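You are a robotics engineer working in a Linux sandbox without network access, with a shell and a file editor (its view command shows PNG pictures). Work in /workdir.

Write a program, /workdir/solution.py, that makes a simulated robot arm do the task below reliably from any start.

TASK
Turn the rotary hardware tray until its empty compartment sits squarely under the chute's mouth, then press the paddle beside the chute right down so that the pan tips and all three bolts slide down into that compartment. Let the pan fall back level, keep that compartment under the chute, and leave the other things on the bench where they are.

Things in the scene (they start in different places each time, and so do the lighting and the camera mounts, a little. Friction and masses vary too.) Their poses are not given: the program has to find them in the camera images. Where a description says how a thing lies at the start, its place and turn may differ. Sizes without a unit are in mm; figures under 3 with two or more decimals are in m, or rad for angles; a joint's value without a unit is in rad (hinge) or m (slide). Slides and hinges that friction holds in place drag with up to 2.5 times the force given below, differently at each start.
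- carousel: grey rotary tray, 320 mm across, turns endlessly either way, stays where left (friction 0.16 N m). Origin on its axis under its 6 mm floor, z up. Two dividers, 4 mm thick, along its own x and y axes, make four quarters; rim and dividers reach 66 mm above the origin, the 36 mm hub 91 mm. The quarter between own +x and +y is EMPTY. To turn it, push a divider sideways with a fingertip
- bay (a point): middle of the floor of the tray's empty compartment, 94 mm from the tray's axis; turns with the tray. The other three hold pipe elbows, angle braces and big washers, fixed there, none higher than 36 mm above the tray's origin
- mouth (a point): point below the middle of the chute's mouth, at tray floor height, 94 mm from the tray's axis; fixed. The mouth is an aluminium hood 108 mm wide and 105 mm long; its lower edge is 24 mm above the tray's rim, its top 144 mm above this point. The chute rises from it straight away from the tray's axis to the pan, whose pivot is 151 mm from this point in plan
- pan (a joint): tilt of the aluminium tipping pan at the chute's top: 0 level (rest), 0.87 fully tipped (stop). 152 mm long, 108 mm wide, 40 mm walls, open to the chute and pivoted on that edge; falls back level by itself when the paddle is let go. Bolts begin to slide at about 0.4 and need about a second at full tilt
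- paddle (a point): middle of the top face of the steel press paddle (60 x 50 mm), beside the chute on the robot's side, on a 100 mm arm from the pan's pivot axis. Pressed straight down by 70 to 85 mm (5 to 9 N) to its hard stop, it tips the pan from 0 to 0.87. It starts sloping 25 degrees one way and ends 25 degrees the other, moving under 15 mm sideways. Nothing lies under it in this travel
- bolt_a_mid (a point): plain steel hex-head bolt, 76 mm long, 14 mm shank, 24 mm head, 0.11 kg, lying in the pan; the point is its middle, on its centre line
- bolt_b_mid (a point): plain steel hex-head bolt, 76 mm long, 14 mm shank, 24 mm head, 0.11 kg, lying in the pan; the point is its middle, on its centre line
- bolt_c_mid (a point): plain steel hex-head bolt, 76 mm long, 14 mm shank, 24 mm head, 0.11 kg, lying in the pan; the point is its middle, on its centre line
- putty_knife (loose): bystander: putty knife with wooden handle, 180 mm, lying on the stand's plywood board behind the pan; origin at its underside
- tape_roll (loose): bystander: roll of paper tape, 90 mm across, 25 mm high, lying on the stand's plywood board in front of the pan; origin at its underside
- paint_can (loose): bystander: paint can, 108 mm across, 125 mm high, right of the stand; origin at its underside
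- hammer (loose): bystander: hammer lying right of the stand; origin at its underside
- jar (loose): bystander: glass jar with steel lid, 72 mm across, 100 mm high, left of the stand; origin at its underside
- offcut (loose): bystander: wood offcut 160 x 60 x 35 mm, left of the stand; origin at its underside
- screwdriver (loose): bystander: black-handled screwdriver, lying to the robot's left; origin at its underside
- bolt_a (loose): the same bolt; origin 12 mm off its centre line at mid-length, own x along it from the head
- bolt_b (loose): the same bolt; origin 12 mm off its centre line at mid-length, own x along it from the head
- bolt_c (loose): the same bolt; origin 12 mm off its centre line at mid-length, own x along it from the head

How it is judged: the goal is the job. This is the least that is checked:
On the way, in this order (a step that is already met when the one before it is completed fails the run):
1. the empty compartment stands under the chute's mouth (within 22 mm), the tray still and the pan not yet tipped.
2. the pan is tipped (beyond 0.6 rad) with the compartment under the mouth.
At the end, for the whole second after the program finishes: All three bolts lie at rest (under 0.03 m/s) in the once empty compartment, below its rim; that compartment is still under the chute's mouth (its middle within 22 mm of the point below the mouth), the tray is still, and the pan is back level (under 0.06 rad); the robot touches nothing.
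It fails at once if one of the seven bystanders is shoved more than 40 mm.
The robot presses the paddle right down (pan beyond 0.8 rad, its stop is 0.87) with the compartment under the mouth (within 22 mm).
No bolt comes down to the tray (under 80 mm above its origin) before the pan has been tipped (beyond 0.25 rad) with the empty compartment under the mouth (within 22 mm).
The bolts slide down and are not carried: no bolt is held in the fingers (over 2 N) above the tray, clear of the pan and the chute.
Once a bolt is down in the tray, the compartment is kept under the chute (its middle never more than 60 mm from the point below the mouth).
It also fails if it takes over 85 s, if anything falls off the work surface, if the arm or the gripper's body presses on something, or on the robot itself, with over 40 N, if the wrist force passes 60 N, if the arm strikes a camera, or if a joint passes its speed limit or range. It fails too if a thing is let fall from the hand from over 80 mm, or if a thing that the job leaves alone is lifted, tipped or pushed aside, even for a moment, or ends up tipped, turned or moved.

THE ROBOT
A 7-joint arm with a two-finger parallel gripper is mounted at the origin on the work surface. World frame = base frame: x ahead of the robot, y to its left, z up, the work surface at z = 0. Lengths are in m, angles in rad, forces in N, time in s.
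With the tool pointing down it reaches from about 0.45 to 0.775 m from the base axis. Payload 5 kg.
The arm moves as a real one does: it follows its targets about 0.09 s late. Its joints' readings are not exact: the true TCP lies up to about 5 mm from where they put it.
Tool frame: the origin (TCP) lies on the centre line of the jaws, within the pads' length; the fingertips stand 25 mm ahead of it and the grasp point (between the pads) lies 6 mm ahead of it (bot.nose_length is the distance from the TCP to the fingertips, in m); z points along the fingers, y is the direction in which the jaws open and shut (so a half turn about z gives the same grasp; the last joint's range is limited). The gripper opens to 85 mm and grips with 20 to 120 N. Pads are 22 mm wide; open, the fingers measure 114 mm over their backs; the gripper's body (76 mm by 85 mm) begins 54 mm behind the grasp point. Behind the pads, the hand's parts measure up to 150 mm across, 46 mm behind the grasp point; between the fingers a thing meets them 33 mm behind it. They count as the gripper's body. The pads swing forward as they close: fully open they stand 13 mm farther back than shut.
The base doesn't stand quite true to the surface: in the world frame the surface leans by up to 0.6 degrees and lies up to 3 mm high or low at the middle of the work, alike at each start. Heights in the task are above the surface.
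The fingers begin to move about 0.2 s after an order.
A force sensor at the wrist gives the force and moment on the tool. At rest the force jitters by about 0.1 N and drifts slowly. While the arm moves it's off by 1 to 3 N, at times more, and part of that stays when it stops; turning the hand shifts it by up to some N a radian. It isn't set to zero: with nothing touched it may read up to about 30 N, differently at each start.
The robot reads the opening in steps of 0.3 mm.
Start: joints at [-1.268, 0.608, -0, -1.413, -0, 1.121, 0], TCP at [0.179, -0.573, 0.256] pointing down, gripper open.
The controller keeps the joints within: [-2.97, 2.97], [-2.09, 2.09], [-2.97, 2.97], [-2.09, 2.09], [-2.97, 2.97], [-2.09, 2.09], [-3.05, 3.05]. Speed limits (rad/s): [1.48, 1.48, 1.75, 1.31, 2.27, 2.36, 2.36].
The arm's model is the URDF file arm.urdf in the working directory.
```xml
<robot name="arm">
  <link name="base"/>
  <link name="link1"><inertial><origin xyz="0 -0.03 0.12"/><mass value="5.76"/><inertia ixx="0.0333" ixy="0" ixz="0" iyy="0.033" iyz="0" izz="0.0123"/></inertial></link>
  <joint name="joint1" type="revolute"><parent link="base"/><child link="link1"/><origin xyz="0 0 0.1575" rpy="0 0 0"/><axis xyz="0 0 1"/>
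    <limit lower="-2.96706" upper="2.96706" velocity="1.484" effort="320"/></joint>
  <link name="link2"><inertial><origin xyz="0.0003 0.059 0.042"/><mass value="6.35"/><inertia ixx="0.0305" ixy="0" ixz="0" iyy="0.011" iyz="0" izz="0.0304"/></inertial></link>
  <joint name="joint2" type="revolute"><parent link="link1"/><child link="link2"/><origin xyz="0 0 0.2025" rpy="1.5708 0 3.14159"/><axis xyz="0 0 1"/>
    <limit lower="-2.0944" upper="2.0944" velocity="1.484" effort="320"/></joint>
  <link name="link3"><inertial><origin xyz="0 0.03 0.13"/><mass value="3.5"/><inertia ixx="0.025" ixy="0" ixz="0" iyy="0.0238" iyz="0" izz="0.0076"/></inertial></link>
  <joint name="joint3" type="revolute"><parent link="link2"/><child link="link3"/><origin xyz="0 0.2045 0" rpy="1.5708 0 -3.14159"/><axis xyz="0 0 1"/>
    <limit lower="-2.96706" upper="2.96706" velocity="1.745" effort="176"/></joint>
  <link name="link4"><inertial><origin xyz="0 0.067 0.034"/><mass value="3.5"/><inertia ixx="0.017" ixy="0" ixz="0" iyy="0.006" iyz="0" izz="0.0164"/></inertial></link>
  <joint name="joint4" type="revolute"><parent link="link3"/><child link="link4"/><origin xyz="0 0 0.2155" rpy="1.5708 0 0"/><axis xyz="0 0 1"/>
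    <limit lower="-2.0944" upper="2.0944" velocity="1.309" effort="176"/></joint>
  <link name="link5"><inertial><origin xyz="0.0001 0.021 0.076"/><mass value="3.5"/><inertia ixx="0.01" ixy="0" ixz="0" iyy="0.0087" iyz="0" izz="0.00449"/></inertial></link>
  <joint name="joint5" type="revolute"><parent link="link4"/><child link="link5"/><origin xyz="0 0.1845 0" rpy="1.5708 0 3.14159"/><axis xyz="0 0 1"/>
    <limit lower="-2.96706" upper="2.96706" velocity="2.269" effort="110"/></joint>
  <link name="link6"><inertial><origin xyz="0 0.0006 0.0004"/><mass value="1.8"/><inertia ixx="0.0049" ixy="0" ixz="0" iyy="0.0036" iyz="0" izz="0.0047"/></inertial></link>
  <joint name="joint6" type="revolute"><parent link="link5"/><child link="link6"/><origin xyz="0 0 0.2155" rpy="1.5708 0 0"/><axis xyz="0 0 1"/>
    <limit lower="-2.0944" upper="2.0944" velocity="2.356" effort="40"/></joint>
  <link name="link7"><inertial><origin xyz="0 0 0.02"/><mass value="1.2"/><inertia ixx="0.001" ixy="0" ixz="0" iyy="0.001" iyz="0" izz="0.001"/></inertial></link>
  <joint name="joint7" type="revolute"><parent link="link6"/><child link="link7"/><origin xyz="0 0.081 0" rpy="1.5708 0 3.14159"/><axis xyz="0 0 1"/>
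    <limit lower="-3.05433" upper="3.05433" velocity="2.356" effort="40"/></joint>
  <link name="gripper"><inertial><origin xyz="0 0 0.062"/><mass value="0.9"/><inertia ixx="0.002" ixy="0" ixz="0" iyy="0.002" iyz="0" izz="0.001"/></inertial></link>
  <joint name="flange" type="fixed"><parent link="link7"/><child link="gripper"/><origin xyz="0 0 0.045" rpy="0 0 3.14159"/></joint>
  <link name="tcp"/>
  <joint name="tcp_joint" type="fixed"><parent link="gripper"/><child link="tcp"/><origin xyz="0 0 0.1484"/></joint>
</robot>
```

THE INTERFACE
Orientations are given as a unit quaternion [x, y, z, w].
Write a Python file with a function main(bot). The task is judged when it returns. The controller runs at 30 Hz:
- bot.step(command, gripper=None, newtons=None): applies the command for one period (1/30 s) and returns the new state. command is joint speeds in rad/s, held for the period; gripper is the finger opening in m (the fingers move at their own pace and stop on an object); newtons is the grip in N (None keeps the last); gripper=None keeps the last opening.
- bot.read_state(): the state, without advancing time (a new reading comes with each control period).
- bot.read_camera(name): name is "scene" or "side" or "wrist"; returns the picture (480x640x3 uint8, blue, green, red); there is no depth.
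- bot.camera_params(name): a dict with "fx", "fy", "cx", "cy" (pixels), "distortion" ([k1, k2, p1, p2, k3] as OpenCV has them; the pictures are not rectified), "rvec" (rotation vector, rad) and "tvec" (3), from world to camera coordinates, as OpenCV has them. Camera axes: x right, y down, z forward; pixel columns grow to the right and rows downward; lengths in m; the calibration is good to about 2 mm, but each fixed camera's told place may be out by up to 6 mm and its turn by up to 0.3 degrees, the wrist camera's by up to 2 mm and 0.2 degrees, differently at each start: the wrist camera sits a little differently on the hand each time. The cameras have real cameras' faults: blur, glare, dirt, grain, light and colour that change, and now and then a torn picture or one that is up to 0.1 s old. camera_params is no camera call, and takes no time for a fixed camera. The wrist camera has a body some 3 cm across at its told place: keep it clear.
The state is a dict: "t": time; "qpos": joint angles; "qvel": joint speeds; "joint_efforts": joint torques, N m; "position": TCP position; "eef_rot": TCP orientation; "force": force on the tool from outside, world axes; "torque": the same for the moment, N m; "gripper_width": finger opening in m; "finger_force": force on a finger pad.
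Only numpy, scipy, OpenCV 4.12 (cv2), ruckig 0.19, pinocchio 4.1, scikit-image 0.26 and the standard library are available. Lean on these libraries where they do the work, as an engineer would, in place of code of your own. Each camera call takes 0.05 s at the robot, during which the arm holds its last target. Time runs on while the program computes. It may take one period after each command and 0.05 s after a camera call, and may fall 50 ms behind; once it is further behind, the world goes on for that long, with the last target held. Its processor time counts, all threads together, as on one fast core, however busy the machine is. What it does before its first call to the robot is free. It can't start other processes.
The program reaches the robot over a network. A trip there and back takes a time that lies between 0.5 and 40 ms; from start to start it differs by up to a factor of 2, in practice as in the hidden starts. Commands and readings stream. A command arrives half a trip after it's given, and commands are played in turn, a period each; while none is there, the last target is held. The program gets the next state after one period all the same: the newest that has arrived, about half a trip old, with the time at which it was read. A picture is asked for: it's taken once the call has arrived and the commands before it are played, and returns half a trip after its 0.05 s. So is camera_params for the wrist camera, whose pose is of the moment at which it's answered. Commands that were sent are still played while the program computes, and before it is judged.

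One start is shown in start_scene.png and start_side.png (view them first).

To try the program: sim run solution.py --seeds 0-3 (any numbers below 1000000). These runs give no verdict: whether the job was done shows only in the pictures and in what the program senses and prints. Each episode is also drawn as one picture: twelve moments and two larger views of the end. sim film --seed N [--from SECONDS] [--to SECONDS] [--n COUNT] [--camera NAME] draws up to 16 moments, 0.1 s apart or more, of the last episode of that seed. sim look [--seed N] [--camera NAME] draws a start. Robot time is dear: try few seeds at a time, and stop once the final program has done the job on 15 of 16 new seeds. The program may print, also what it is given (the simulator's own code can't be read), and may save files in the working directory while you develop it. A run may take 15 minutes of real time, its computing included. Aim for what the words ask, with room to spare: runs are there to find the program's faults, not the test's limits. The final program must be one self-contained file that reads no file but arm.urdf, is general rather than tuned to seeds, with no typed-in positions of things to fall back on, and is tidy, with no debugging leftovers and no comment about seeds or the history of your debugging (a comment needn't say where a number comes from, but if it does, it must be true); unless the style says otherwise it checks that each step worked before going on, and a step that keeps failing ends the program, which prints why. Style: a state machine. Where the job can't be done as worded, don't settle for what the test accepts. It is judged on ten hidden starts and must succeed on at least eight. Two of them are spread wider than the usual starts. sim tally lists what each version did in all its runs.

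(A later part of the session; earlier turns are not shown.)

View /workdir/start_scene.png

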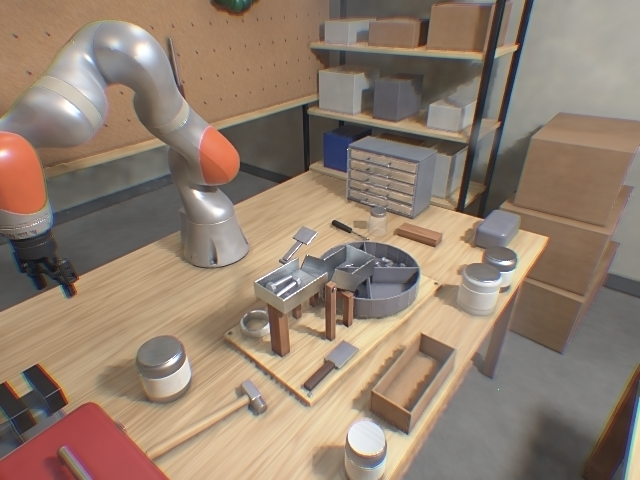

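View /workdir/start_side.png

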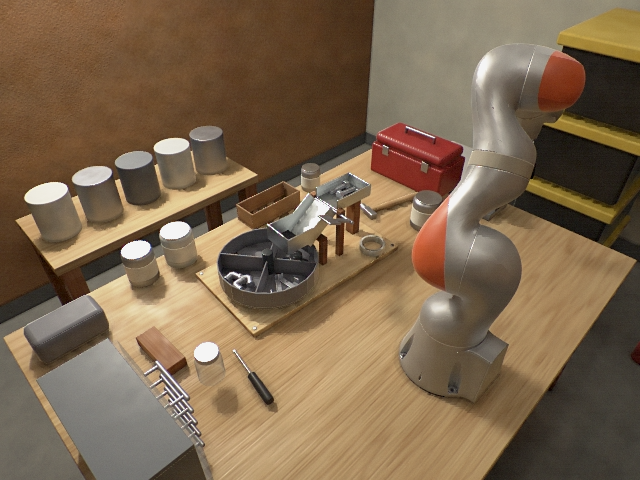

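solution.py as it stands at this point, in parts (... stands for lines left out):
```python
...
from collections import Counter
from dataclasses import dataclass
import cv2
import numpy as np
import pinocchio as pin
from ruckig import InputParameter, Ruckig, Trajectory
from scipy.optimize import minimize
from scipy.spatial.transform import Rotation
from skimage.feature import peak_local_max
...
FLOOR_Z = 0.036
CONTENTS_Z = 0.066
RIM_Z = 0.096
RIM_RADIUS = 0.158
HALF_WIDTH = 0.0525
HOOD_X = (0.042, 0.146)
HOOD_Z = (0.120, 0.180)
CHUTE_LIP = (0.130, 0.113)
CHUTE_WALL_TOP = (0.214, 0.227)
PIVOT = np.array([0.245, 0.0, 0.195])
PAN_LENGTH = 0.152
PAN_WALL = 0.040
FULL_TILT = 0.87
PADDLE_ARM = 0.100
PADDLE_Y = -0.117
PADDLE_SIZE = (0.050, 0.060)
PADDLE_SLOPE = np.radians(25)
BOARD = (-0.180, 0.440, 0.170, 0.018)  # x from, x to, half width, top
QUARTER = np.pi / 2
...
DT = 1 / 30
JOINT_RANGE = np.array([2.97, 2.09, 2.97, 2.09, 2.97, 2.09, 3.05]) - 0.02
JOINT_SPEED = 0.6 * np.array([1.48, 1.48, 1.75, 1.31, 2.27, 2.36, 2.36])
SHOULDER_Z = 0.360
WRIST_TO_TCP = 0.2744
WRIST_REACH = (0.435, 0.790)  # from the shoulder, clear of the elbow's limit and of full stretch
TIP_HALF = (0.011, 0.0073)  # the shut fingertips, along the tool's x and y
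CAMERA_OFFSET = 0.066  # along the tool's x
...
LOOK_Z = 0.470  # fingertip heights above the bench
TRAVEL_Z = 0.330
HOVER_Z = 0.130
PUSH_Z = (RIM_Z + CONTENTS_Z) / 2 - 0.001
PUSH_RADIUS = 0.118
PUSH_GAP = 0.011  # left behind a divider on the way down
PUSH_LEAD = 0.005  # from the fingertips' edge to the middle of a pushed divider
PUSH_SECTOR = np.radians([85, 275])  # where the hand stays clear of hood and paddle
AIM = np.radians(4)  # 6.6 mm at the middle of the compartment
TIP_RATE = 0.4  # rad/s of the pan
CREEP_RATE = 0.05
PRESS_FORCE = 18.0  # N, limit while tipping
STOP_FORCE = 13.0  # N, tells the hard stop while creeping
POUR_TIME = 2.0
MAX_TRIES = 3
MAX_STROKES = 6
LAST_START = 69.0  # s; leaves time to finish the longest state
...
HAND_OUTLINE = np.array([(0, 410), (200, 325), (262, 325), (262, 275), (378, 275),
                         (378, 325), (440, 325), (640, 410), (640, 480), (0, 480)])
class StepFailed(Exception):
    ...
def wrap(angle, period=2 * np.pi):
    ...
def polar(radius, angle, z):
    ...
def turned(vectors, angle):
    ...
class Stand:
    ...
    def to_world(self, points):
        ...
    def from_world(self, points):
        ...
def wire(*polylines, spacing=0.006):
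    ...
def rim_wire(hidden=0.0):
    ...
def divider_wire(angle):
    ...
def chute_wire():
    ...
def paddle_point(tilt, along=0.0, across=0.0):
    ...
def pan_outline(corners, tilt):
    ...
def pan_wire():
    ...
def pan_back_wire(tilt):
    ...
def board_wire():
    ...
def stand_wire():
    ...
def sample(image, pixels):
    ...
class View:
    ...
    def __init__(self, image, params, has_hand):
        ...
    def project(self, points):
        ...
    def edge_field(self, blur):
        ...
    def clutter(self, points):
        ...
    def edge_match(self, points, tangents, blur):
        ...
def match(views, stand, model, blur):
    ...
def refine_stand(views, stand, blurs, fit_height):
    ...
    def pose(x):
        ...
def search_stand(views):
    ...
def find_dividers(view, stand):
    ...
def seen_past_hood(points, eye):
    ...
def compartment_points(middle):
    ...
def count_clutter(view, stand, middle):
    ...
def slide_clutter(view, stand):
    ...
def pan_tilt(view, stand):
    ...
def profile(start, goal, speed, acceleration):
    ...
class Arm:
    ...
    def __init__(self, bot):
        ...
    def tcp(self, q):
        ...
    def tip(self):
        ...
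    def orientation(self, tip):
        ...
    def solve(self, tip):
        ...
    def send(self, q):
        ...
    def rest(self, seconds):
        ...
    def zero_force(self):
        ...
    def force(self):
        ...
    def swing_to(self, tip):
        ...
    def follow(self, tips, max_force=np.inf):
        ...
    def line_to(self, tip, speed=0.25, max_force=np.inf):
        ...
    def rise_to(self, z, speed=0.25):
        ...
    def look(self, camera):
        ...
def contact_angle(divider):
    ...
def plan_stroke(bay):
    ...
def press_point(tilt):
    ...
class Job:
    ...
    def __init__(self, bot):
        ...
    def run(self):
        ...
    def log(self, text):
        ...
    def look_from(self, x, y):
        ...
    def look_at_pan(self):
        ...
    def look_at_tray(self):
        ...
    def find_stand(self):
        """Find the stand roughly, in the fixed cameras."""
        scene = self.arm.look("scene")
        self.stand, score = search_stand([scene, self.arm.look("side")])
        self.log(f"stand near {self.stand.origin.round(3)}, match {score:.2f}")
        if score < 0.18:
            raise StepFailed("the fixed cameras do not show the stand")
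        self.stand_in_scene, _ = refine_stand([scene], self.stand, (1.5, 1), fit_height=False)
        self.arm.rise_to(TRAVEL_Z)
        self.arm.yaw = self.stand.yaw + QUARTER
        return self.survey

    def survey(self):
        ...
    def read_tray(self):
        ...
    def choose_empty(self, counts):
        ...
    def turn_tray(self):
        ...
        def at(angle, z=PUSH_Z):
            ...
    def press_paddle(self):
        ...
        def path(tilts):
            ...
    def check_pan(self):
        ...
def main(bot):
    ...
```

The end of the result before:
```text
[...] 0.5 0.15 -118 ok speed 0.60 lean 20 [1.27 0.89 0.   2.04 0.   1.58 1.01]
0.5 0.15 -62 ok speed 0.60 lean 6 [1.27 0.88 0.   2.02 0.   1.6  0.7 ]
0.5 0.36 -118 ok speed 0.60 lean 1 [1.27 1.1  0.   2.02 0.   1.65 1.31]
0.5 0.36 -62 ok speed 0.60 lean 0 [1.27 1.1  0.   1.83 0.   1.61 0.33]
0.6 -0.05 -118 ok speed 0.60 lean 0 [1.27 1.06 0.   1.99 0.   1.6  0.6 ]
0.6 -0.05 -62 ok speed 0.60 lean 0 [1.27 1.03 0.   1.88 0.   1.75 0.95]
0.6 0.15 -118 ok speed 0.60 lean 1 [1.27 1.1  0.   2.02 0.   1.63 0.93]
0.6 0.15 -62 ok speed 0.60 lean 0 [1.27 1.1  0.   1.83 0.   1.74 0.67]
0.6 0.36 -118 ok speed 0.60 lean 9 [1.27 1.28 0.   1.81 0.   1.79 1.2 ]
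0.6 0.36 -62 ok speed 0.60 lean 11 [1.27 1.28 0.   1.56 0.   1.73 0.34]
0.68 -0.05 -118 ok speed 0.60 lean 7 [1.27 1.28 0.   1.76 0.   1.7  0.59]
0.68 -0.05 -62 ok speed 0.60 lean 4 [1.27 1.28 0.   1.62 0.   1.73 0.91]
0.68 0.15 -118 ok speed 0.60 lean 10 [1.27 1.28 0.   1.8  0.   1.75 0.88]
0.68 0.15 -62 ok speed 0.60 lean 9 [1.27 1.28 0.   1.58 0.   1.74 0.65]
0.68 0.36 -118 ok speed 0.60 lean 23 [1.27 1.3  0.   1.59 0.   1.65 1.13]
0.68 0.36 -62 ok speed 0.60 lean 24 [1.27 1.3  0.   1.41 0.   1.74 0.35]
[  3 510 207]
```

```bash
cd /workdir; sed -n '1,75p;330,560p' solution.py; python3 -m pyflakes solution.py 2>&1 | head; awk 'length>115' solution.py
```

```bash
cd /workdir; sim run solution.py --seeds 100-107 | tee dev/o1.txt | grep -v 'stand near'; cat > dev/ends.py <<'E'
import cv2,re,sys
T=[]
for s,f in re.findall(r'seed (\d+) drawn, picture: (\S+)',open(sys.argv[1]).read()):
    t=cv2.resize(cv2.imread(f)[720:890,255:425],(480,480),interpolation=cv2.INTER_CUBIC);cv2.putText(t,s,(5,30),0,1,(0,255,0),2);T.append(t)
cv2.imwrite('z.png',cv2.vconcat([cv2.hconcat(T[:4]),cv2.hconcat(T[4:])]))
E
python3 dev/ends.py dev/o1.txt
```

View /workdir/z.png

```text
"""Turn the tray's empty compartment under the chute, then tip the bolts into it.

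A wire model of the stand is matched to image edges: roughly in the two fixed cameras,
then finely in the wrist camera. The shut fingers push a divider along arcs until the
empty compartment is seen under the mouth, and then press the paddle to its hard stop.

Stand frame: origin on the bench below the tray's axis, x towards the pan, z up; the
paddle is on the -y side. Angles about the tray's axis are counted from the mouth.
"""
from collections import Counter
from dataclasses import dataclass

import cv2
import numpy as np
import pinocchio as pin
from ruckig import InputParameter, Ruckig, Trajectory
from scipy.optimize import minimize
from scipy.spatial.transform import Rotation
from skimage.feature import peak_local_max

cv2.setNumThreads(1)

# Shape of the stand, in the stand frame (m, rad).
FLOOR_Z = 0.036
CONTENTS_Z = 0.066
RIM_Z = 0.096
RIM_RADIUS = 0.158
HALF_WIDTH = 0.0525
HOOD_X = (0.042, 0.146)
HOOD_Z = (0.120, 0.180)
CHUTE_LIP = (0.130, 0.113)
CHUTE_WALL_TOP = (0.214, 0.227)
PIVOT = np.array([0.245, 0.0, 0.195])
PAN_LENGTH = 0.152
PAN_WALL = 0.040
FULL_TILT = 0.87
PADDLE_ARM = 0.100
PADDLE_Y = -0.117
PADDLE_SIZE = (0.050, 0.060)
PADDLE_SLOPE = np.radians(25)
BOARD = (-0.180, 0.440, 0.170, 0.018)  # x from, x to, half width, top
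QUARTER = np.pi / 2

# The arm and its hand.
DT = 1 / 30
JOINT_RANGE = np.array([2.97, 2.09, 2.97, 2.09, 2.97, 2.09, 3.05]) - 0.02
JOINT_SPEED = 0.6 * np.array([1.48, 1.48, 1.75, 1.31, 2.27, 2.36, 2.36])
SHOULDER_Z = 0.360
WRIST_TO_TCP = 0.2744
WRIST_REACH = (0.435, 0.790)  # from the shoulder, clear of the elbow's limit and of full stretch
TIP_HALF = (0.011, 0.0073)  # the shut fingertips, along the tool's x and y
CAMERA_OFFSET = 0.066  # along the tool's x

# The job.
LOOK_Z = 0.470  # fingertip heights above the bench
TRAVEL_Z = 0.330
HOVER_Z = 0.130
PUSH_Z = (RIM_Z + CONTENTS_Z) / 2 - 0.001
PUSH_RADIUS = 0.118
PUSH_GAP = 0.011  # left behind a divider on the way down
PUSH_LEAD = 0.005  # from the fingertips' edge to the middle of a pushed divider
PUSH_SECTOR = np.radians([85, 275])  # where the hand stays clear of hood and paddle
AIM = np.radians(4)  # 6.6 mm at the middle of the compartment
TIP_RATE = 0.4  # rad/s of the pan
CREEP_RATE = 0.05
PRESS_FORCE = 18.0  # N, limit while tipping
STOP_FORCE = 13.0  # N, tells the hard stop while creeping
POUR_TIME = 2.0
MAX_TRIES = 3
MAX_STROKES = 6
LAST_START = 69.0  # s; leaves time to finish the longest state

# The shut hand as the wrist camera sees it, with a margin (pixels).
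HAND_OUTLINE = np.array([(0, 410), (200, 325), (262, 325), (262, 275), (378, 275),
                         (378, 325), (440, 325), (640, 410), (640, 480), (0, 480)])
class Arm:
    """Moves the shut fingertips through world points, pointing down, at a given yaw."""

    def __init__(self, bot):
        self.model = pin.buildModelFromUrdf("arm.urdf")
        self.data = self.model.createData()
        self.frame = self.model.getFrameId("tcp")
        self.bot = bot
        self.state = bot.read_state()
        self.target = np.array(self.state["qpos"])
        self.force_zero = np.array(self.state["force"])
        self.yaw = np.arctan2(*self.tcp(self.target).rotation[1::-1, 0])

    def tcp(self, q):
        pin.framesForwardKinematics(self.model, self.data, q)
        return self.data.oMf[self.frame].copy()

    def tip(self):
        """Where the fingertips were last sent."""
        return self.tcp(self.target).act(np.array([0, 0, self.bot.nose_length]))

    def orientation(self, tip):
        """Straight down, but leaning as far as it takes to keep the wrist within reach."""
        length = WRIST_TO_TCP + self.bot.nose_length
        radius, height = np.hypot(*tip[:2]), tip[2] + length - SHOULDER_Z
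        limits = np.sqrt(np.maximum(np.square(WRIST_REACH) - height ** 2, 0))
        lean = np.arcsin(np.clip((np.clip(radius, *limits) - radius) / length, -0.4, 0.4))
        axis = np.array([-tip[1], tip[0], 0]) / radius
        return (Rotation.from_rotvec(lean * axis) * Rotation.from_euler("xz", [np.pi, self.yaw])).as_matrix()

    def solve(self, tip):
        """Joint angles for a fingertip position, with the third joint left as it is."""
        rotation = self.orientation(tip)
        position = tip - self.bot.nose_length * rotation[:, 2]
        q, free = self.target.copy(), [0, 1, 3, 4, 5, 6]
        for _ in range(100):
            pose = self.tcp(q)
            error = np.r_[position - pose.translation, pin.log3(rotation @ pose.rotation.T)]
            if np.linalg.norm(error) < 1e-5 and np.all(abs(q) < JOINT_RANGE):
                return q
            jacobian = pin.computeFrameJacobian(self.model, self.data, q, self.frame,
                                                pin.LOCAL_WORLD_ALIGNED)[:, free]
            step = np.linalg.solve(jacobian.T @ jacobian + 1e-5 * np.eye(6), jacobian.T @ error)
            q[free] += step / max(1, abs(step).max() / 0.3)
        raise StepFailed(f"{tip.round(3)} is out of reach")

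    def send(self, q):
        speeds = (q - self.target) / DT
        speeds /= max(1, np.max(abs(speeds) / (1.3 * JOINT_SPEED)))
        self.state = self.bot.step(speeds, gripper=0.0, newtons=60)
        self.target = self.target + speeds * DT

    def rest(self, seconds):
        for _ in range(round(seconds / DT)):
            self.send(self.target)

    def zero_force(self):
        self.rest(0.25)
        self.force_zero = np.array(self.state["force"])

    def force(self):
        return np.linalg.norm(self.state["force"] - self.force_zero)

    def swing_to(self, tip):
        """A move in joint space, for free air."""
        for q in profile(self.target, self.solve(tip), JOINT_SPEED, 2.5):
            self.send(q)

    def follow(self, tips, max_force=np.inf):
        """One fingertip position a period; False if the force limit ended the move."""
        for tip in tips:
            self.send(self.solve(tip))
            if self.force() > max_force:
                return False
        return True

    def line_to(self, tip, speed=0.25, max_force=np.inf):
        start = self.tip()
        length = max(np.linalg.norm(tip - start), 1e-6)
        shares = profile([0], [length], speed, 1.0) / length
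        return self.follow(start + shares * (tip - start), max_force)

    def rise_to(self, z, speed=0.25):
        tip = self.tip()
        if tip[2] < z - 0.001:
            self.line_to(np.r_[tip[:2], z], speed)

    def look(self, camera):
        """The median of three pictures, which removes a torn one and some of the grain."""
        a, b, c = [self.bot.read_camera(camera) for _ in range(3)]
        image = np.maximum(np.minimum(a, b), np.minimum(np.maximum(a, b), c))
        return View(image, self.bot.camera_params(camera), has_hand=camera == "wrist")


def contact_angle(divider):
    """The angle between a divider and the middle of the fingertips when they touch it."""
    reach = TIP_HALF[0] * abs(np.cos(divider)) + TIP_HALF[1] * abs(np.sin(divider)) + PUSH_LEAD
    return np.arcsin(reach / PUSH_RADIUS)


def plan_stroke(bay):
    """The stroke that turns the bay farthest towards the mouth.

    Returns the fingertips' first and last angle, and the turn that the tray will make.
    """
    sense = -np.sign(bay)
    low, high = PUSH_SECTOR
    strokes = []
    for divider in (bay + (np.arange(4) + 0.5) * QUARTER) % (2 * np.pi):
        first = divider - sense * (contact_angle(divider) + PUSH_GAP / PUSH_RADIUS)
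        if low <= first <= high:
            goal = divider - bay
            last = np.clip(goal - sense * contact_angle(goal), low, high)
            turn = last + sense * contact_angle(np.clip(goal, low, high)) - divider
            strokes.append((first, last, turn))
    return max(strokes, key=lambda s: sense * s[2] - 0.01 * abs(s[0] + s[1] - 2 * np.pi))


def press_point(tilt):
    """Where the fingertips are while an edge of theirs holds the paddle at a tilt."""
    return paddle_point(tilt, across=-0.004) + (0, 0, TIP_HALF[1] * abs(np.tan(PADDLE_SLOPE - tilt)))


# ---------------------------------------------------------------- state machine

class Job:
    """Each state is a method that returns the next state, or raises StepFailed."""

    def __init__(self, bot):
        self.arm = Arm(bot)
        self.stand = None
        self.stand_in_scene = None  # as the scene camera has it, that camera's own error included
        self.tray_angle = 0.0  # the middle of the first compartment
        self.clutter = np.zeros((4, 2))  # for each compartment: cluttered and seen points so far
        self.bay = None  # the middle of the empty compartment
        self.empty = None  # its index
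        self.full_pan = None  # the pan's clutter with the bolts in it
        self.bare_bay = None  # the empty compartment's clutter under the hood
        self.strokes = 0
        self.presses = 0
        self.poured = False
        self.failures = Counter()

    def run(self):
        retry_from = {self.survey: self.find_stand, self.turn_tray: self.read_tray,
                      self.press_paddle: self.read_tray, self.check_pan: self.read_tray}
        state = self.find_stand
        while state:
            name = state.__name__
            if self.arm.state["t"] > LAST_START:
                return self.log(f"giving up: no time is left for {name}")
            try:
                state = state()
            except StepFailed as failure:
                self.failures[name] += 1
                self.log(f"{name} failed: {failure}")
                self.arm.rise_to(TRAVEL_Z)
                if self.failures[name] >= MAX_TRIES:
                    return self.log(f"giving up: {name} failed {MAX_TRIES} times")
                state = retry_from.get(state, state)
        return self.log("done")

    def log(self, text):
        print(f"[{self.arm.state['t']:5.1f} s] {text}")

    def look_from(self, x, y):
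        """A wrist picture from above a point of the stand; each failure shifts the viewpoint."""
        shift = 0.02 * np.sin(2.0 * self.failures.total())
        self.arm.rise_to(TRAVEL_Z)
        self.arm.swing_to(self.stand.to_world([x + shift, y - CAMERA_OFFSET, LOOK_Z]))
        self.arm.rest(0.35)
        return self.arm.look("wrist")

    def look_at_pan(self):
        return self.look_from(PIVOT[0], -0.035)

    def look_at_tray(self):
        return self.look_from(0.01, 0.0)

    def find_stand(self):
        """Find the stand roughly, in the fixed cameras."""
        scene = self.arm.look("scene")
        self.stand, score = search_stand([scene, self.arm.look("side")])
        self.log(f"stand near {self.stand.origin.round(3)}, match {score:.2f}")
        if score < 0.18:
            raise StepFailed("the fixed cameras do not show the stand")
        self.stand_in_scene, _ = refine_stand([scene], self.stand, (1.5, 1), fit_height=False)
        self.arm.rise_to(TRAVEL_Z)
        self.arm.yaw = self.stand.yaw + QUARTER
        return self.survey

    def survey(self):
        """Fix the stand's pose in two wrist pictures."""
        views = [self.look_at_pan(), self.look_at_tray()]
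        stand, score = refine_stand(views, self.stand, (5, 2.5, 1), fit_height=True)
        self.log(f"stand at {stand.origin.round(4)}, yaw {np.degrees(stand.yaw):.1f}, match {score:.2f}")
        if score < 0.18 or abs(stand.origin[2]) > 0.012:
            raise StepFailed("the stand's model does not fit the wrist pictures")
        self.stand = stand
        self.full_pan = slide_clutter(views[0], stand)
        return self.read_tray

    def read_tray(self):
        """Measure the tray's angle, tell which compartment is empty, and decide what is next."""
        view = self.look_at_tray()
        dividers, score = find_dividers(view, self.stand)
        if score < 0.25:
            raise StepFailed("the dividers are not seen")
        self.tray_angle += wrap(dividers + QUARTER / 2 - self.tray_angle, QUARTER)
        middles = wrap(self.tray_angle + np.arange(4) * QUARTER)
        counts = np.array([count_clutter(view, self.stand, middle) for middle in middles])
        shares = counts[:, 0] / np.maximum(counts[:, 1], 1)
        if not self.presses:
            self.choose_empty(counts)
        self.bay = middles[self.empty]
        self.log(f"bay {np.degrees(self.bay):.1f} deg from the mouth, dividers {score:.2f}, clutter {shares.round(2)}")
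        if abs(self.bay) > AIM:
            return self.turn_tray
        if not self.presses:
            self.bare_bay = shares[self.empty]
        if not self.poured:
            return self.press_paddle
        if shares[self.empty] < self.bare_bay + 0.03:
            raise StepFailed("the bolts are not seen in the compartment")
        return None

    def choose_empty(self, counts):
        """The plain compartment that is followed, anticlockwise, by the elbows and the braces.

        The flat washers in the last one can look nearly as plain as the floor, so they do not count.
        """
        self.log(f"bay {np.degrees(self.bay):.1f} deg from the mouth, dividers {score:.2f}, clutter {shares.round(2)}")
```

```text
seed 100: ran (33.81 s, 0.69 s of it while the program computed)
  peaks (forces smoothed over 0.04 s; joint_speed as a share of its limit): {'wrist_N': 21.71, 'joint_speed': 0.6}
  printed:
    [  5.5 s] stand at [ 0.5744  0.3097 -0.002 ], yaw -95.3, match 0.55
    [  6.4 s] bay 72.0 deg from the mouth, dividers 0.79, clutter [0.66 0.01 0.69 0.58]
    [ 16.3 s] bay 0.0 deg from the mouth, dividers 0.69, clutter [0.57 0.15 0.64 0.6 ]
    [ 26.2 s] pan held at 0.88 rad with 21.7 N
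    [ 30.6 s] pan at 0.00 rad, clutter 0.002 against 0.176 when full
    [ 32.3 s] bay 0.0 deg from the mouth, dividers 0.69, clutter [0.58 0.76 0.64 0.6 ]
    [ 32.3 s] done
seed 101: ran (33.0 s, 0.72 s of it while the program computed)
  peaks (forces smoothed over 0.04 s; joint_speed as a share of its limit): {'wrist_N': 19.16, 'joint_speed': 0.6}
  printed:
    [  5.1 s] stand at [ 0.6188  0.1528 -0.0011], yaw -87.1, match 0.52
    [  6.0 s] bay 67.5 deg from the mouth, dividers 0.82, clutter [0.69 0.   0.6  0.63]
    [ 15.8 s] bay 0.0 deg from the mouth, dividers 0.64, clutter [0.43 0.05 0.66 0.64]
    [ 25.4 s] pan held at 0.88 rad with 19.0 N
    [ 29.8 s] pan at 0.00 rad, clutter 0.002 against 0.188 when full
    [ 31.5 s] bay 0.0 deg from the mouth, dividers 0.64, clutter [0.42 0.77 0.66 0.62]
    [ 31.5 s] done
seed 102: ran (43.74 s, 0.87 s of it while the program computed)
  peaks (forces smoothed over 0.04 s; joint_speed as a share of its limit): {'wrist_N': 22.03, 'joint_speed': 0.6}
  printed:
    [  5.2 s] stand at [ 0.5814  0.1794 -0.0041], yaw -99.5, match 0.50
    [  6.2 s] bay 174.0 deg from the mouth, dividers 0.62, clutter [0.47 0.15 0.   0.57]
    [ 17.9 s] bay 31.5 deg from the mouth, dividers 0.68, clutter [0.59 0.24 0.01 0.53]
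    [ 26.9 s] bay 0.5 deg from the mouth, dividers 0.61, clutter [0.55 0.18 0.01 0.52]
    [ 36.3 s] pan held at 0.87 rad with 22.1 N
    [ 40.5 s] pan at -0.01 rad, clutter 0.000 against 0.131 when full
    [ 42.2 s] bay 0.5 deg from the mouth, dividers 0.64, clutter [0.54 0.19 0.43 0.54]
    [ 42.2 s] done
seed 103: ran (34.46 s, 0.73 s of it while the program computed)
  peaks (forces smoothed over 0.04 s; joint_speed as a share of its limit): {'wrist_N': 20.19, 'joint_speed': 0.6}
  printed:
    [  5.0 s] stand at [0.5499 0.134  0.0022], yaw -83.5, match 0.45
    [  6.1 s] bay -99.5 deg from the mouth, dividers 0.59, clutter [0.69 0.46 0.13 0.  ]
    [ 16.7 s] bay -0.5 deg from the mouth, dividers 0.59, clutter [0.5  0.47 0.18 0.02]
    [ 26.8 s] pan held at 0.89 rad with 20.0 N
    [ 31.2 s] pan at 0.02 rad, clutter 0.000 against 0.072 when full
    [ 32.9 s] bay -0.5 deg from the mouth, dividers 0.60, clutter [0.5  0.46 0.18 0.39]
    [ 32.9 s] done
seed 104: ran (43.71 s, 0.82 s of it while the program computed)
  peaks (forces smoothed over 0.04 s; joint_speed as a share of its limit): {'wrist_N': 21.68, 'joint_speed': 0.6}
  printed:
    [  5.1 s] stand at [ 0.5843  0.1087 -0.0017], yaw -100.5, match 0.54
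    [  6.0 s] bay 167.0 deg from the mouth, dividers 0.64, clutter [0.77 0.66 0.   0.7 ]
    [ 17.6 s] bay 30.0 deg from the mouth, dividers 0.73, clutter [0.61 0.27 0.01 0.66]
    [ 26.4 s] bay 1.0 deg from the mouth, dividers 0.63, clutter [0.64 0.54 0.01 0.68]
    [ 36.1 s] pan held at 0.89 rad with 21.4 N
    [ 40.5 s] pan at 0.00 rad, clutter 0.001 against 0.203 when full
    [ 42.2 s] bay 1.0 deg from the mouth, dividers 0.65, clutter [0.63 0.54 0.65 0.67]
    [ 42.2 s] done
seed 105: ran (42.72 s, 0.78 s of it while the program computed)
  peaks (forces smoothed over 0.04 s; joint_speed as a share of its limit): {'wrist_N': 20.84, 'joint_speed': 0.6}
  printed:
    [  5.1 s] stand at [ 0.575   0.1449 -0.0029], yaw -94.5, match 0.45
    [  6.1 s] bay 144.5 deg from the mouth, dividers 0.84, clutter [0.75 0.23 0.01 0.58]
    [ 17.1 s] bay 29.5 deg from the mouth, dividers 0.82, clutter [0.46 0.42 0.03 0.58]
    [ 25.9 s] bay -0.5 deg from the mouth, dividers 0.71, clutter [0.41 0.37 0.1  0.62]
    [ 35.2 s] pan held at 0.88 rad with 20.9 N
    [ 39.5 s] pan at -0.01 rad, clutter 0.006 against 0.200 when full
    [ 41.2 s] bay -0.5 deg from the mouth, dividers 0.71, clutter [0.41 0.37 0.72 0.62]
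    [ 41.2 s] done
seed 106: ran (43.12 s, 0.72 s of it while the program computed)
  peaks (forces smoothed over 0.04 s; joint_speed as a share of its limit): {'wrist_N': 21.7, 'joint_speed': 0.6}
  printed:
    [  5.2 s] stand at [ 0.5314  0.1888 -0.0017], yaw -78.6, match 0.53
    [  6.1 s] bay 147.5 deg from the mouth, dividers 0.72, clutter [0.78 0.43 0.   0.65]
    [ 17.1 s] bay 30.5 deg from the mouth, dividers 0.78, clutter [0.45 0.46 0.04 0.67]
    [ 25.9 s] bay -0.5 deg from the mouth, dividers 0.71, clutter [0.42 0.31 0.16 0.68]
    [ 35.5 s] pan held at 0.89 rad with 21.9 N
    [ 39.9 s] pan at 0.00 rad, clutter 0.000 against 0.178 when full
    [ 41.6 s] bay -0.5 deg from the mouth, dividers 0.73, clutter [0.42 0.31 0.84 0.69]
    [ 41.6 s] done
seed 107: ran (33.42 s, 0.69 s of it while the program computed)
  peaks (forces smoothed over 0.04 s; joint_speed as a share of its limit): {'wrist_N': 19.31, 'joint_speed': 0.6}
  printed:
    [  5.2 s] stand at [ 0.5782  0.2055 -0.0018], yaw -97.4, match 0.50
    [  6.2 s] bay -72.0 deg from the mouth, dividers 0.64, clutter [0.69 0.5  0.32 0.01]
    [ 16.1 s] bay -1.0 deg from the mouth, dividers 0.60, clutter [0.58 0.53 0.47 0.01]
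    [ 25.9 s] pan held at 0.89 rad with 19.4 N
    [ 30.2 s] pan at 0.00 rad, clutter 0.001 against 0.144 when full
    [ 31.9 s] bay -1.0 deg from the mouth, dividers 0.61, clutter [0.57 0.54 0.45 0.66]
    [ 31.9 s] done
seed 100 drawn, picture: /workdir/pics/film_31_100.png
seed 101 drawn, picture: /workdir/pics/film_31_101.png
seed 102 drawn, picture: /workdir/pics/film_31_102.png
seed 103 drawn, picture: /workdir/pics/film_31_103.png
seed 104 drawn, picture: /workdir/pics/film_31_104.png
seed 105 drawn, picture: /workdir/pics/film_31_105.png
seed 106 drawn, picture: /workdir/pics/film_31_106.png
seed 107 drawn, picture: /workdir/pics/film_31_107.png
8 run
```

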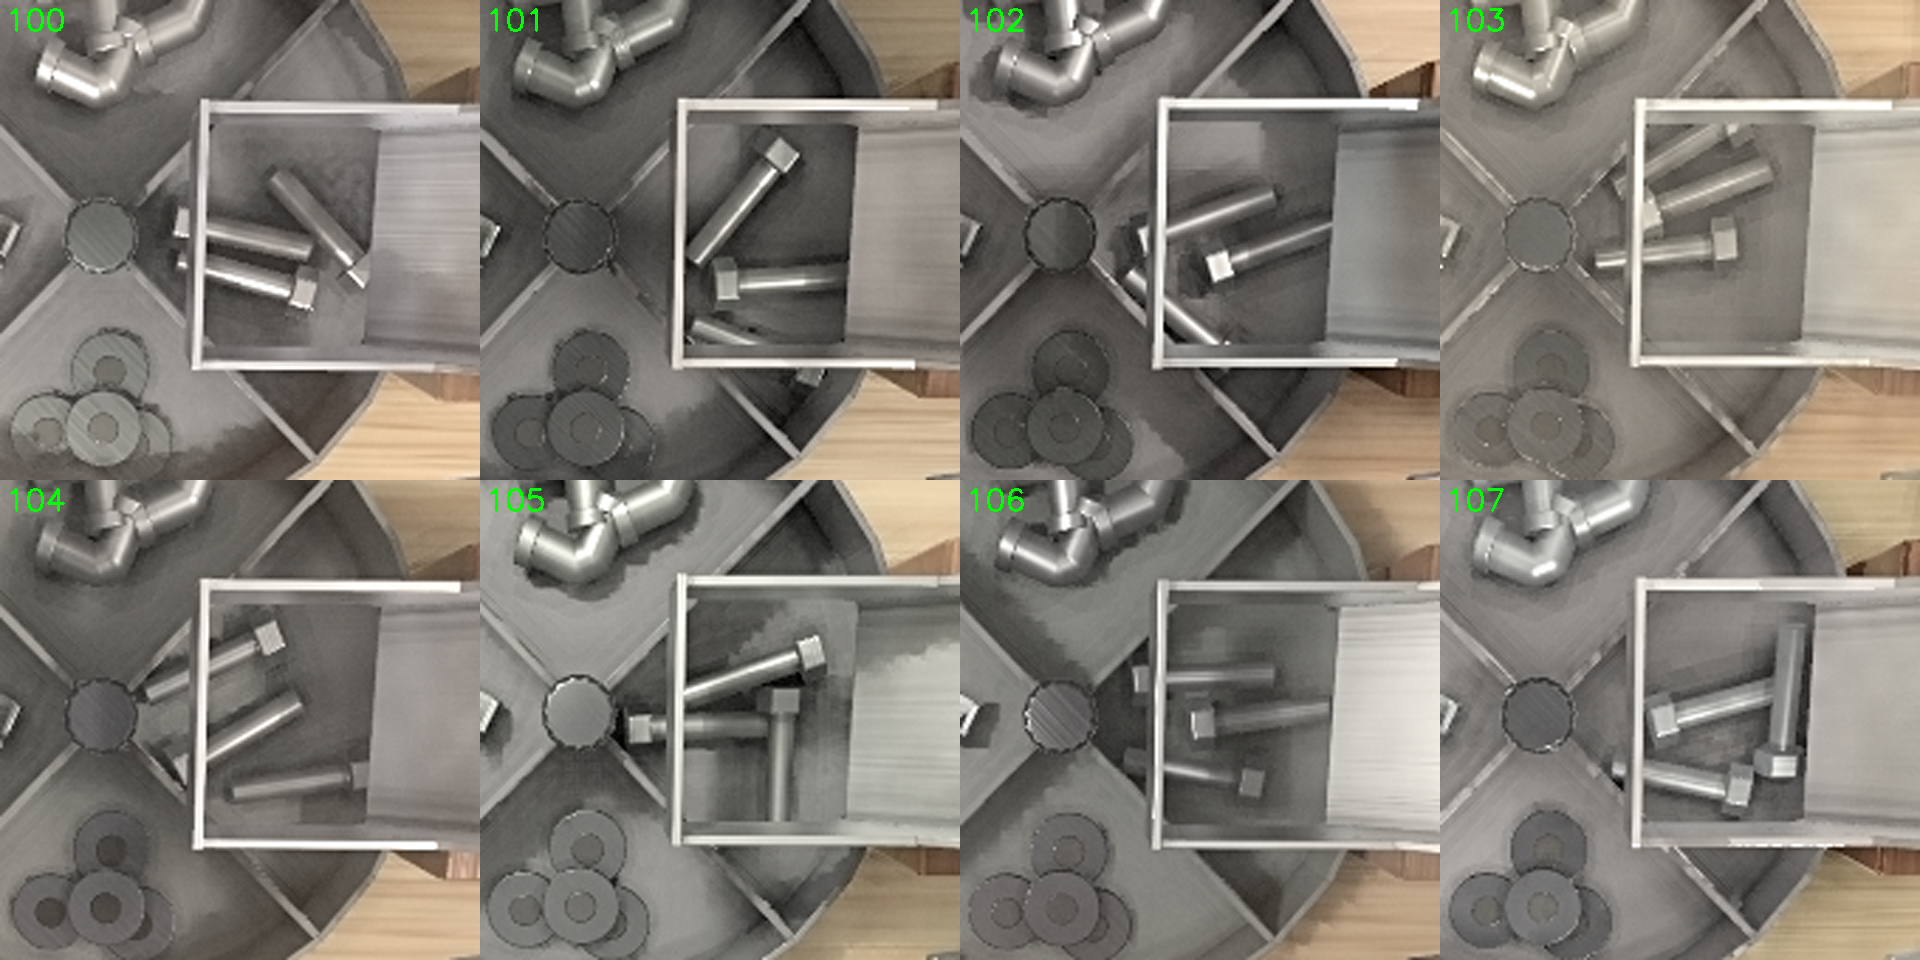

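```bash
cd /workdir; sim run solution.py --seeds 108-115 | tee dev/o2.txt | grep -v 'stand near'; python3 dev/ends.py dev/o2.txt; sim tally
```

View /workdir/z.png

```text
seed 108: ran (32.52 s, 0.75 s of it while the program computed)
  peaks (forces smoothed over 0.04 s; joint_speed as a share of its limit): {'wrist_N': 20.36, 'joint_speed': 0.6}
  printed:
    [  4.9 s] stand at [ 0.6002  0.0473 -0.0014], yaw -93.3, match 0.55
    [  5.8 s] bay 62.5 deg from the mouth, dividers 0.77, clutter [0.65 0.01 0.64 0.66]
    [ 15.4 s] bay 0.0 deg from the mouth, dividers 0.70, clutter [0.63 0.15 0.72 0.59]
    [ 24.9 s] pan held at 0.89 rad with 20.2 N
    [ 29.3 s] pan at 0.00 rad, clutter 0.009 against 0.219 when full
    [ 31.0 s] bay 0.0 deg from the mouth, dividers 0.71, clutter [0.63 0.61 0.72 0.6 ]
    [ 31.0 s] done
seed 109: ran (42.98 s, 0.8 s of it while the program computed)
  peaks (forces smoothed over 0.04 s; joint_speed as a share of its limit): {'wrist_N': 22.53, 'joint_speed': 0.6}
  printed:
    [  5.3 s] stand at [ 0.5644  0.2455 -0.0032], yaw -94.6, match 0.51
    [  6.4 s] bay 138.5 deg from the mouth, dividers 0.75, clutter [0.69 0.51 0.   0.67]
    [ 17.1 s] bay 29.0 deg from the mouth, dividers 0.71, clutter [0.59 0.59 0.02 0.63]
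    [ 26.1 s] bay -2.0 deg from the mouth, dividers 0.63, clutter [0.59 0.41 0.02 0.63]
    [ 35.5 s] pan held at 0.88 rad with 22.6 N
    [ 39.8 s] pan at -0.01 rad, clutter 0.001 against 0.174 when full
    [ 41.5 s] bay -2.0 deg from the mouth, dividers 0.65, clutter [0.59 0.41 0.58 0.63]
    [ 41.5 s] done
seed 110: ran (34.82 s, 0.76 s of it while the program computed)
  peaks (forces smoothed over 0.04 s; joint_speed as a share of its limit): {'wrist_N': 20.85, 'joint_speed': 0.6}
  printed:
    [  5.1 s] stand at [ 0.5896  0.1534 -0.0012], yaw -89.6, match 0.51
    [  6.2 s] bay 125.0 deg from the mouth, dividers 0.70, clutter [0.4  0.   0.59 0.53]
    [ 17.5 s] bay 1.0 deg from the mouth, dividers 0.71, clutter [0.41 0.01 0.56 0.58]
    [ 27.2 s] pan held at 0.89 rad with 21.0 N
    [ 31.6 s] pan at 0.02 rad, clutter 0.000 against 0.176 when full
    [ 33.3 s] bay 1.0 deg from the mouth, dividers 0.71, clutter [0.41 0.44 0.56 0.58]
    [ 33.3 s] done
seed 111: ran (43.43 s, 0.78 s of it while the program computed)
  peaks (forces smoothed over 0.04 s; joint_speed as a share of its limit): {'wrist_N': 20.27, 'joint_speed': 0.6}
  printed:
    [  5.3 s] stand at [ 0.5126  0.2143 -0.001 ], yaw -80.3, match 0.51
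    [  6.2 s] bay 147.5 deg from the mouth, dividers 0.72, clutter [0.82 0.49 0.   0.76]
    [ 17.2 s] bay 30.0 deg from the mouth, dividers 0.70, clutter [0.67 0.69 0.1  0.66]
    [ 26.1 s] bay -1.0 deg from the mouth, dividers 0.73, clutter [0.71 0.55 0.08 0.65]
    [ 35.8 s] pan held at 0.87 rad with 20.4 N
    [ 40.1 s] pan at 0.00 rad, clutter 0.002 against 0.195 when full
    [ 41.9 s] bay -1.0 deg from the mouth, dividers 0.73, clutter [0.71 0.55 0.56 0.65]
    [ 41.9 s] done
seed 112: ran (34.07 s, 0.68 s of it while the program computed)
  peaks (forces smoothed over 0.04 s; joint_speed as a share of its limit): {'wrist_N': 20.59, 'joint_speed': 0.6}
  printed:
    [  5.0 s] stand at [ 0.5469  0.1397 -0.0004], yaw -81.4, match 0.53
    [  6.0 s] bay 108.5 deg from the mouth, dividers 0.79, clutter [0.5  0.   0.75 0.84]
    [ 16.9 s] bay -1.0 deg from the mouth, dividers 0.69, clutter [0.51 0.06 0.76 0.71]
    [ 26.4 s] pan held at 0.88 rad with 20.7 N
    [ 30.8 s] pan at 0.00 rad, clutter 0.000 against 0.214 when full
    [ 32.5 s] bay 0.0 deg from the mouth, dividers 0.72, clutter [0.51 0.38 0.75 0.71]
    [ 32.5 s] done
seed 113: ran (33.99 s, 0.7 s of it while the program computed)
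  peaks (forces smoothed over 0.04 s; joint_speed as a share of its limit): {'wrist_N': 19.34, 'joint_speed': 0.6}
  printed:
    [  4.9 s] stand at [0.6025 0.0697 0.001 ], yaw -86.7, match 0.45
    [  5.9 s] bay -101.5 deg from the mouth, dividers 0.62, clutter [0.74 0.5  0.21 0.  ]
    [ 16.7 s] bay 0.5 deg from the mouth, dividers 0.58, clutter [0.54 0.52 0.23 0.01]
    [ 26.3 s] pan held at 0.89 rad with 19.3 N
    [ 30.8 s] pan at -0.01 rad, clutter 0.000 against 0.072 when full
    [ 32.5 s] bay 0.5 deg from the mouth, dividers 0.59, clutter [0.55 0.53 0.3  0.34]
    [ 32.5 s] done
seed 114: ran (42.74 s, 0.78 s of it while the program computed)
  peaks (forces smoothed over 0.04 s; joint_speed as a share of its limit): {'wrist_N': 20.88, 'joint_speed': 0.6}
  printed:
    [  4.9 s] stand at [ 0.5219  0.0401 -0.0022], yaw -83.8, match 0.52
    [  5.9 s] bay 153.5 deg from the mouth, dividers 0.81, clutter [0.8  0.41 0.   0.83]
    [ 17.1 s] bay 30.5 deg from the mouth, dividers 0.81, clutter [0.65 0.78 0.03 0.77]
    [ 25.8 s] bay -0.0 deg from the mouth, dividers 0.71, clutter [0.65 0.68 0.09 0.74]
    [ 35.0 s] pan held at 0.87 rad with 21.0 N
    [ 39.5 s] pan at -0.02 rad, clutter 0.009 against 0.182 when full
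    [ 41.2 s] bay -0.0 deg from the mouth, dividers 0.72, clutter [0.66 0.67 0.69 0.74]
    [ 41.2 s] done
seed 115: ran (34.18 s, 0.7 s of it while the program computed)
  peaks (forces smoothed over 0.04 s; joint_speed as a share of its limit): {'wrist_N': 22.33, 'joint_speed': 0.6}
  printed:
    [  5.1 s] stand at [ 0.5293  0.1496 -0.0029], yaw -80.2, match 0.44
    [  6.1 s] bay -125.5 deg from the mouth, dividers 0.78, clutter [0.73 0.5  0.3  0.  ]
    [ 17.4 s] bay -0.5 deg from the mouth, dividers 0.75, clutter [0.68 0.62 0.37 0.06]
    [ 26.6 s] pan held at 0.89 rad with 22.5 N
    [ 30.9 s] pan at 0.01 rad, clutter 0.000 against 0.174 when full
    [ 32.7 s] bay -0.5 deg from the mouth, dividers 0.77, clutter [0.67 0.61 0.36 0.7 ]
    [ 32.7 s] done
seed 108 drawn, picture: /workdir/pics/film_39_108.png
seed 109 drawn, picture: /workdir/pics/film_39_109.png
seed 110 drawn, picture: /workdir/pics/film_39_110.png
seed 111 drawn, picture: /workdir/pics/film_39_111.png
seed 112 drawn, picture: /workdir/pics/film_39_112.png
seed 113 drawn, picture: /workdir/pics/film_39_113.png
seed 114 drawn, picture: /workdir/pics/film_39_114.png
seed 115 drawn, picture: /workdir/pics/film_39_115.png
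8 run
version 1, dev/p0.py: 1 runs, on seeds 0; peak wrist force 0 N, highest fall 0 mm, largest shift of a thing to be left alone 0 mm
version 2, dev/p1.py: 4 runs, on seeds 0-3; peak wrist force 2 N, highest fall 0 mm, largest shift of a thing to be left alone 0 mm
version 3, dev/rec_run.py: 2 runs, on seeds 2-3; peak wrist force 25 N, highest fall 56 mm, largest shift of a thing to be left alone 0 mm
version 4, dev/rec_run.py: 6 runs, on seeds 0-1,4-7; peak wrist force 23 N, highest fall 64 mm, largest shift of a thing to be left alone 0 mm
version 5, dev/rec_run.py: 4 runs, on seeds 4-7; peak wrist force 23 N, highest fall 57 mm, largest shift of a thing to be left alone 0 mm
version 6, dev/rec_run.py: 6 runs, on seeds 8-13; peak wrist force 22 N, highest fall 59 mm, largest shift of a thing to be left alone 0 mm
version 7, solution.py as it stands: 16 runs, on seeds 100-115; peak wrist force 22 N, highest fall 68 mm, largest shift of a thing to be left alone 0 mm
```

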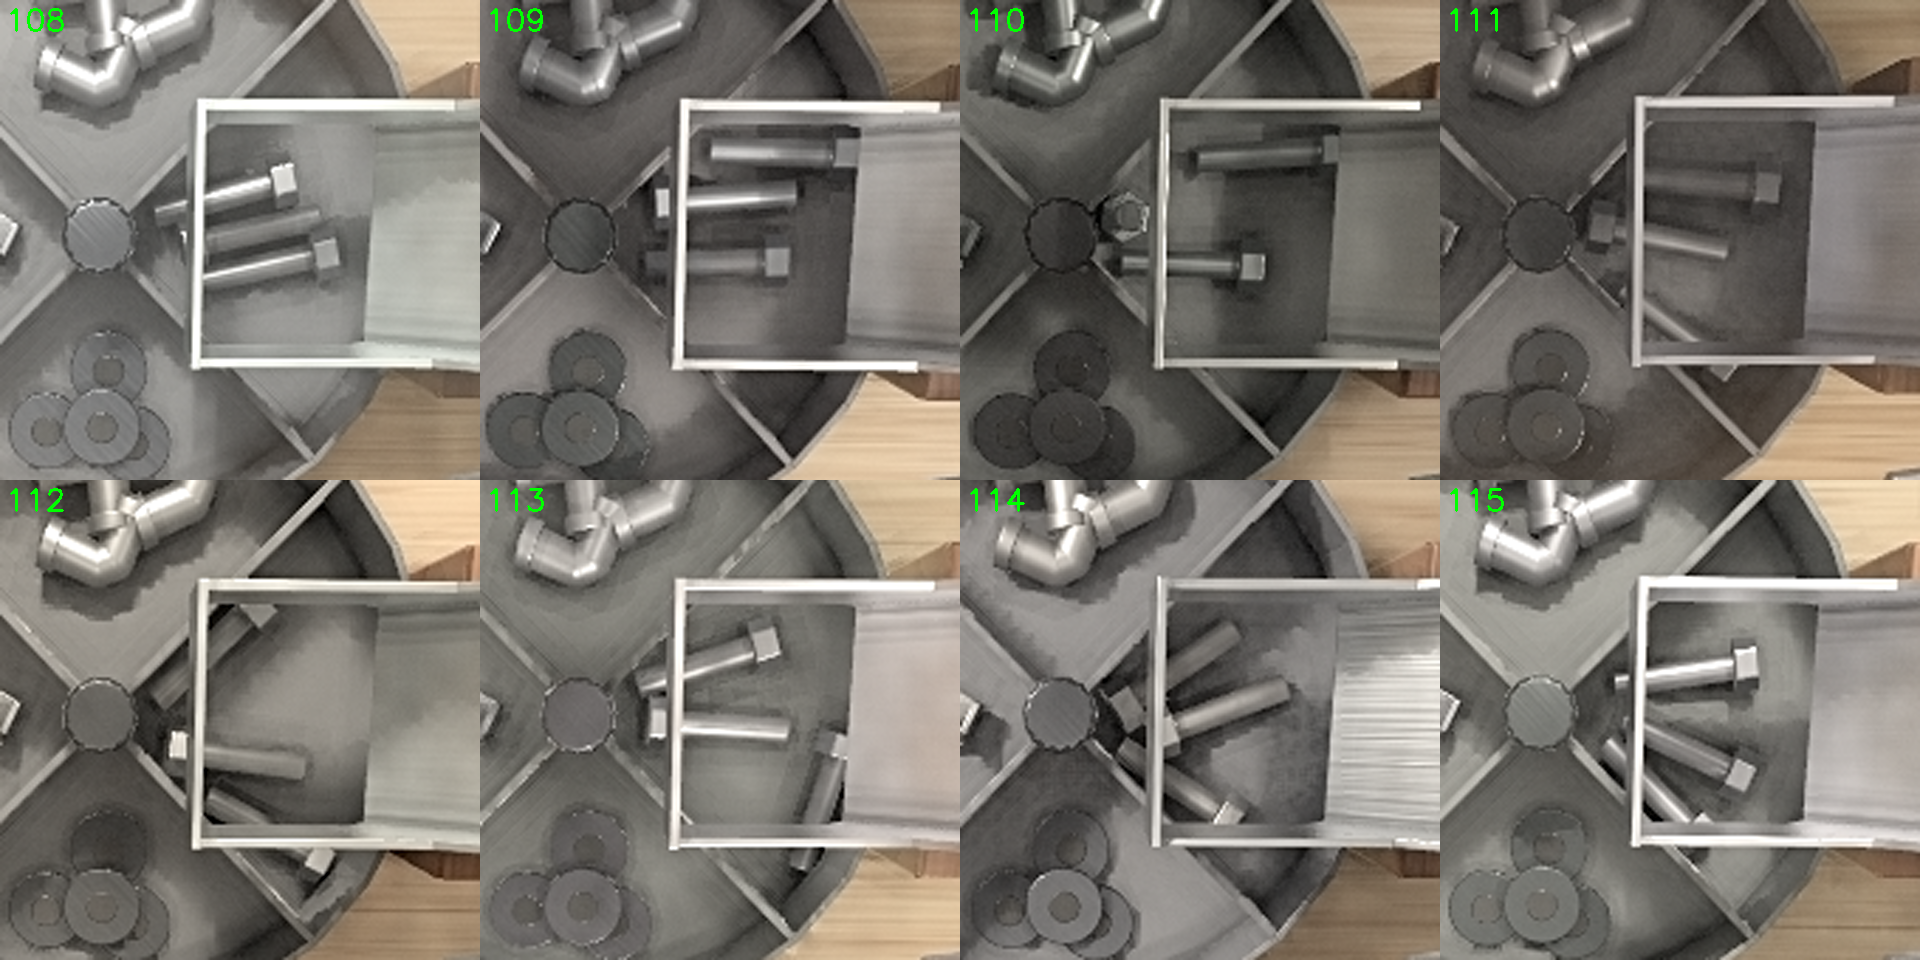

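```bash
cd /workdir; rm -rf z*.png __pycache__ dev/__pycache__ dev/data; ls; grep -n -i 'seed\|pickle\|open(' solution.py
```

```text
arm.urdf
dev
pics
solution.py
start_scene.png
start_side.png
```

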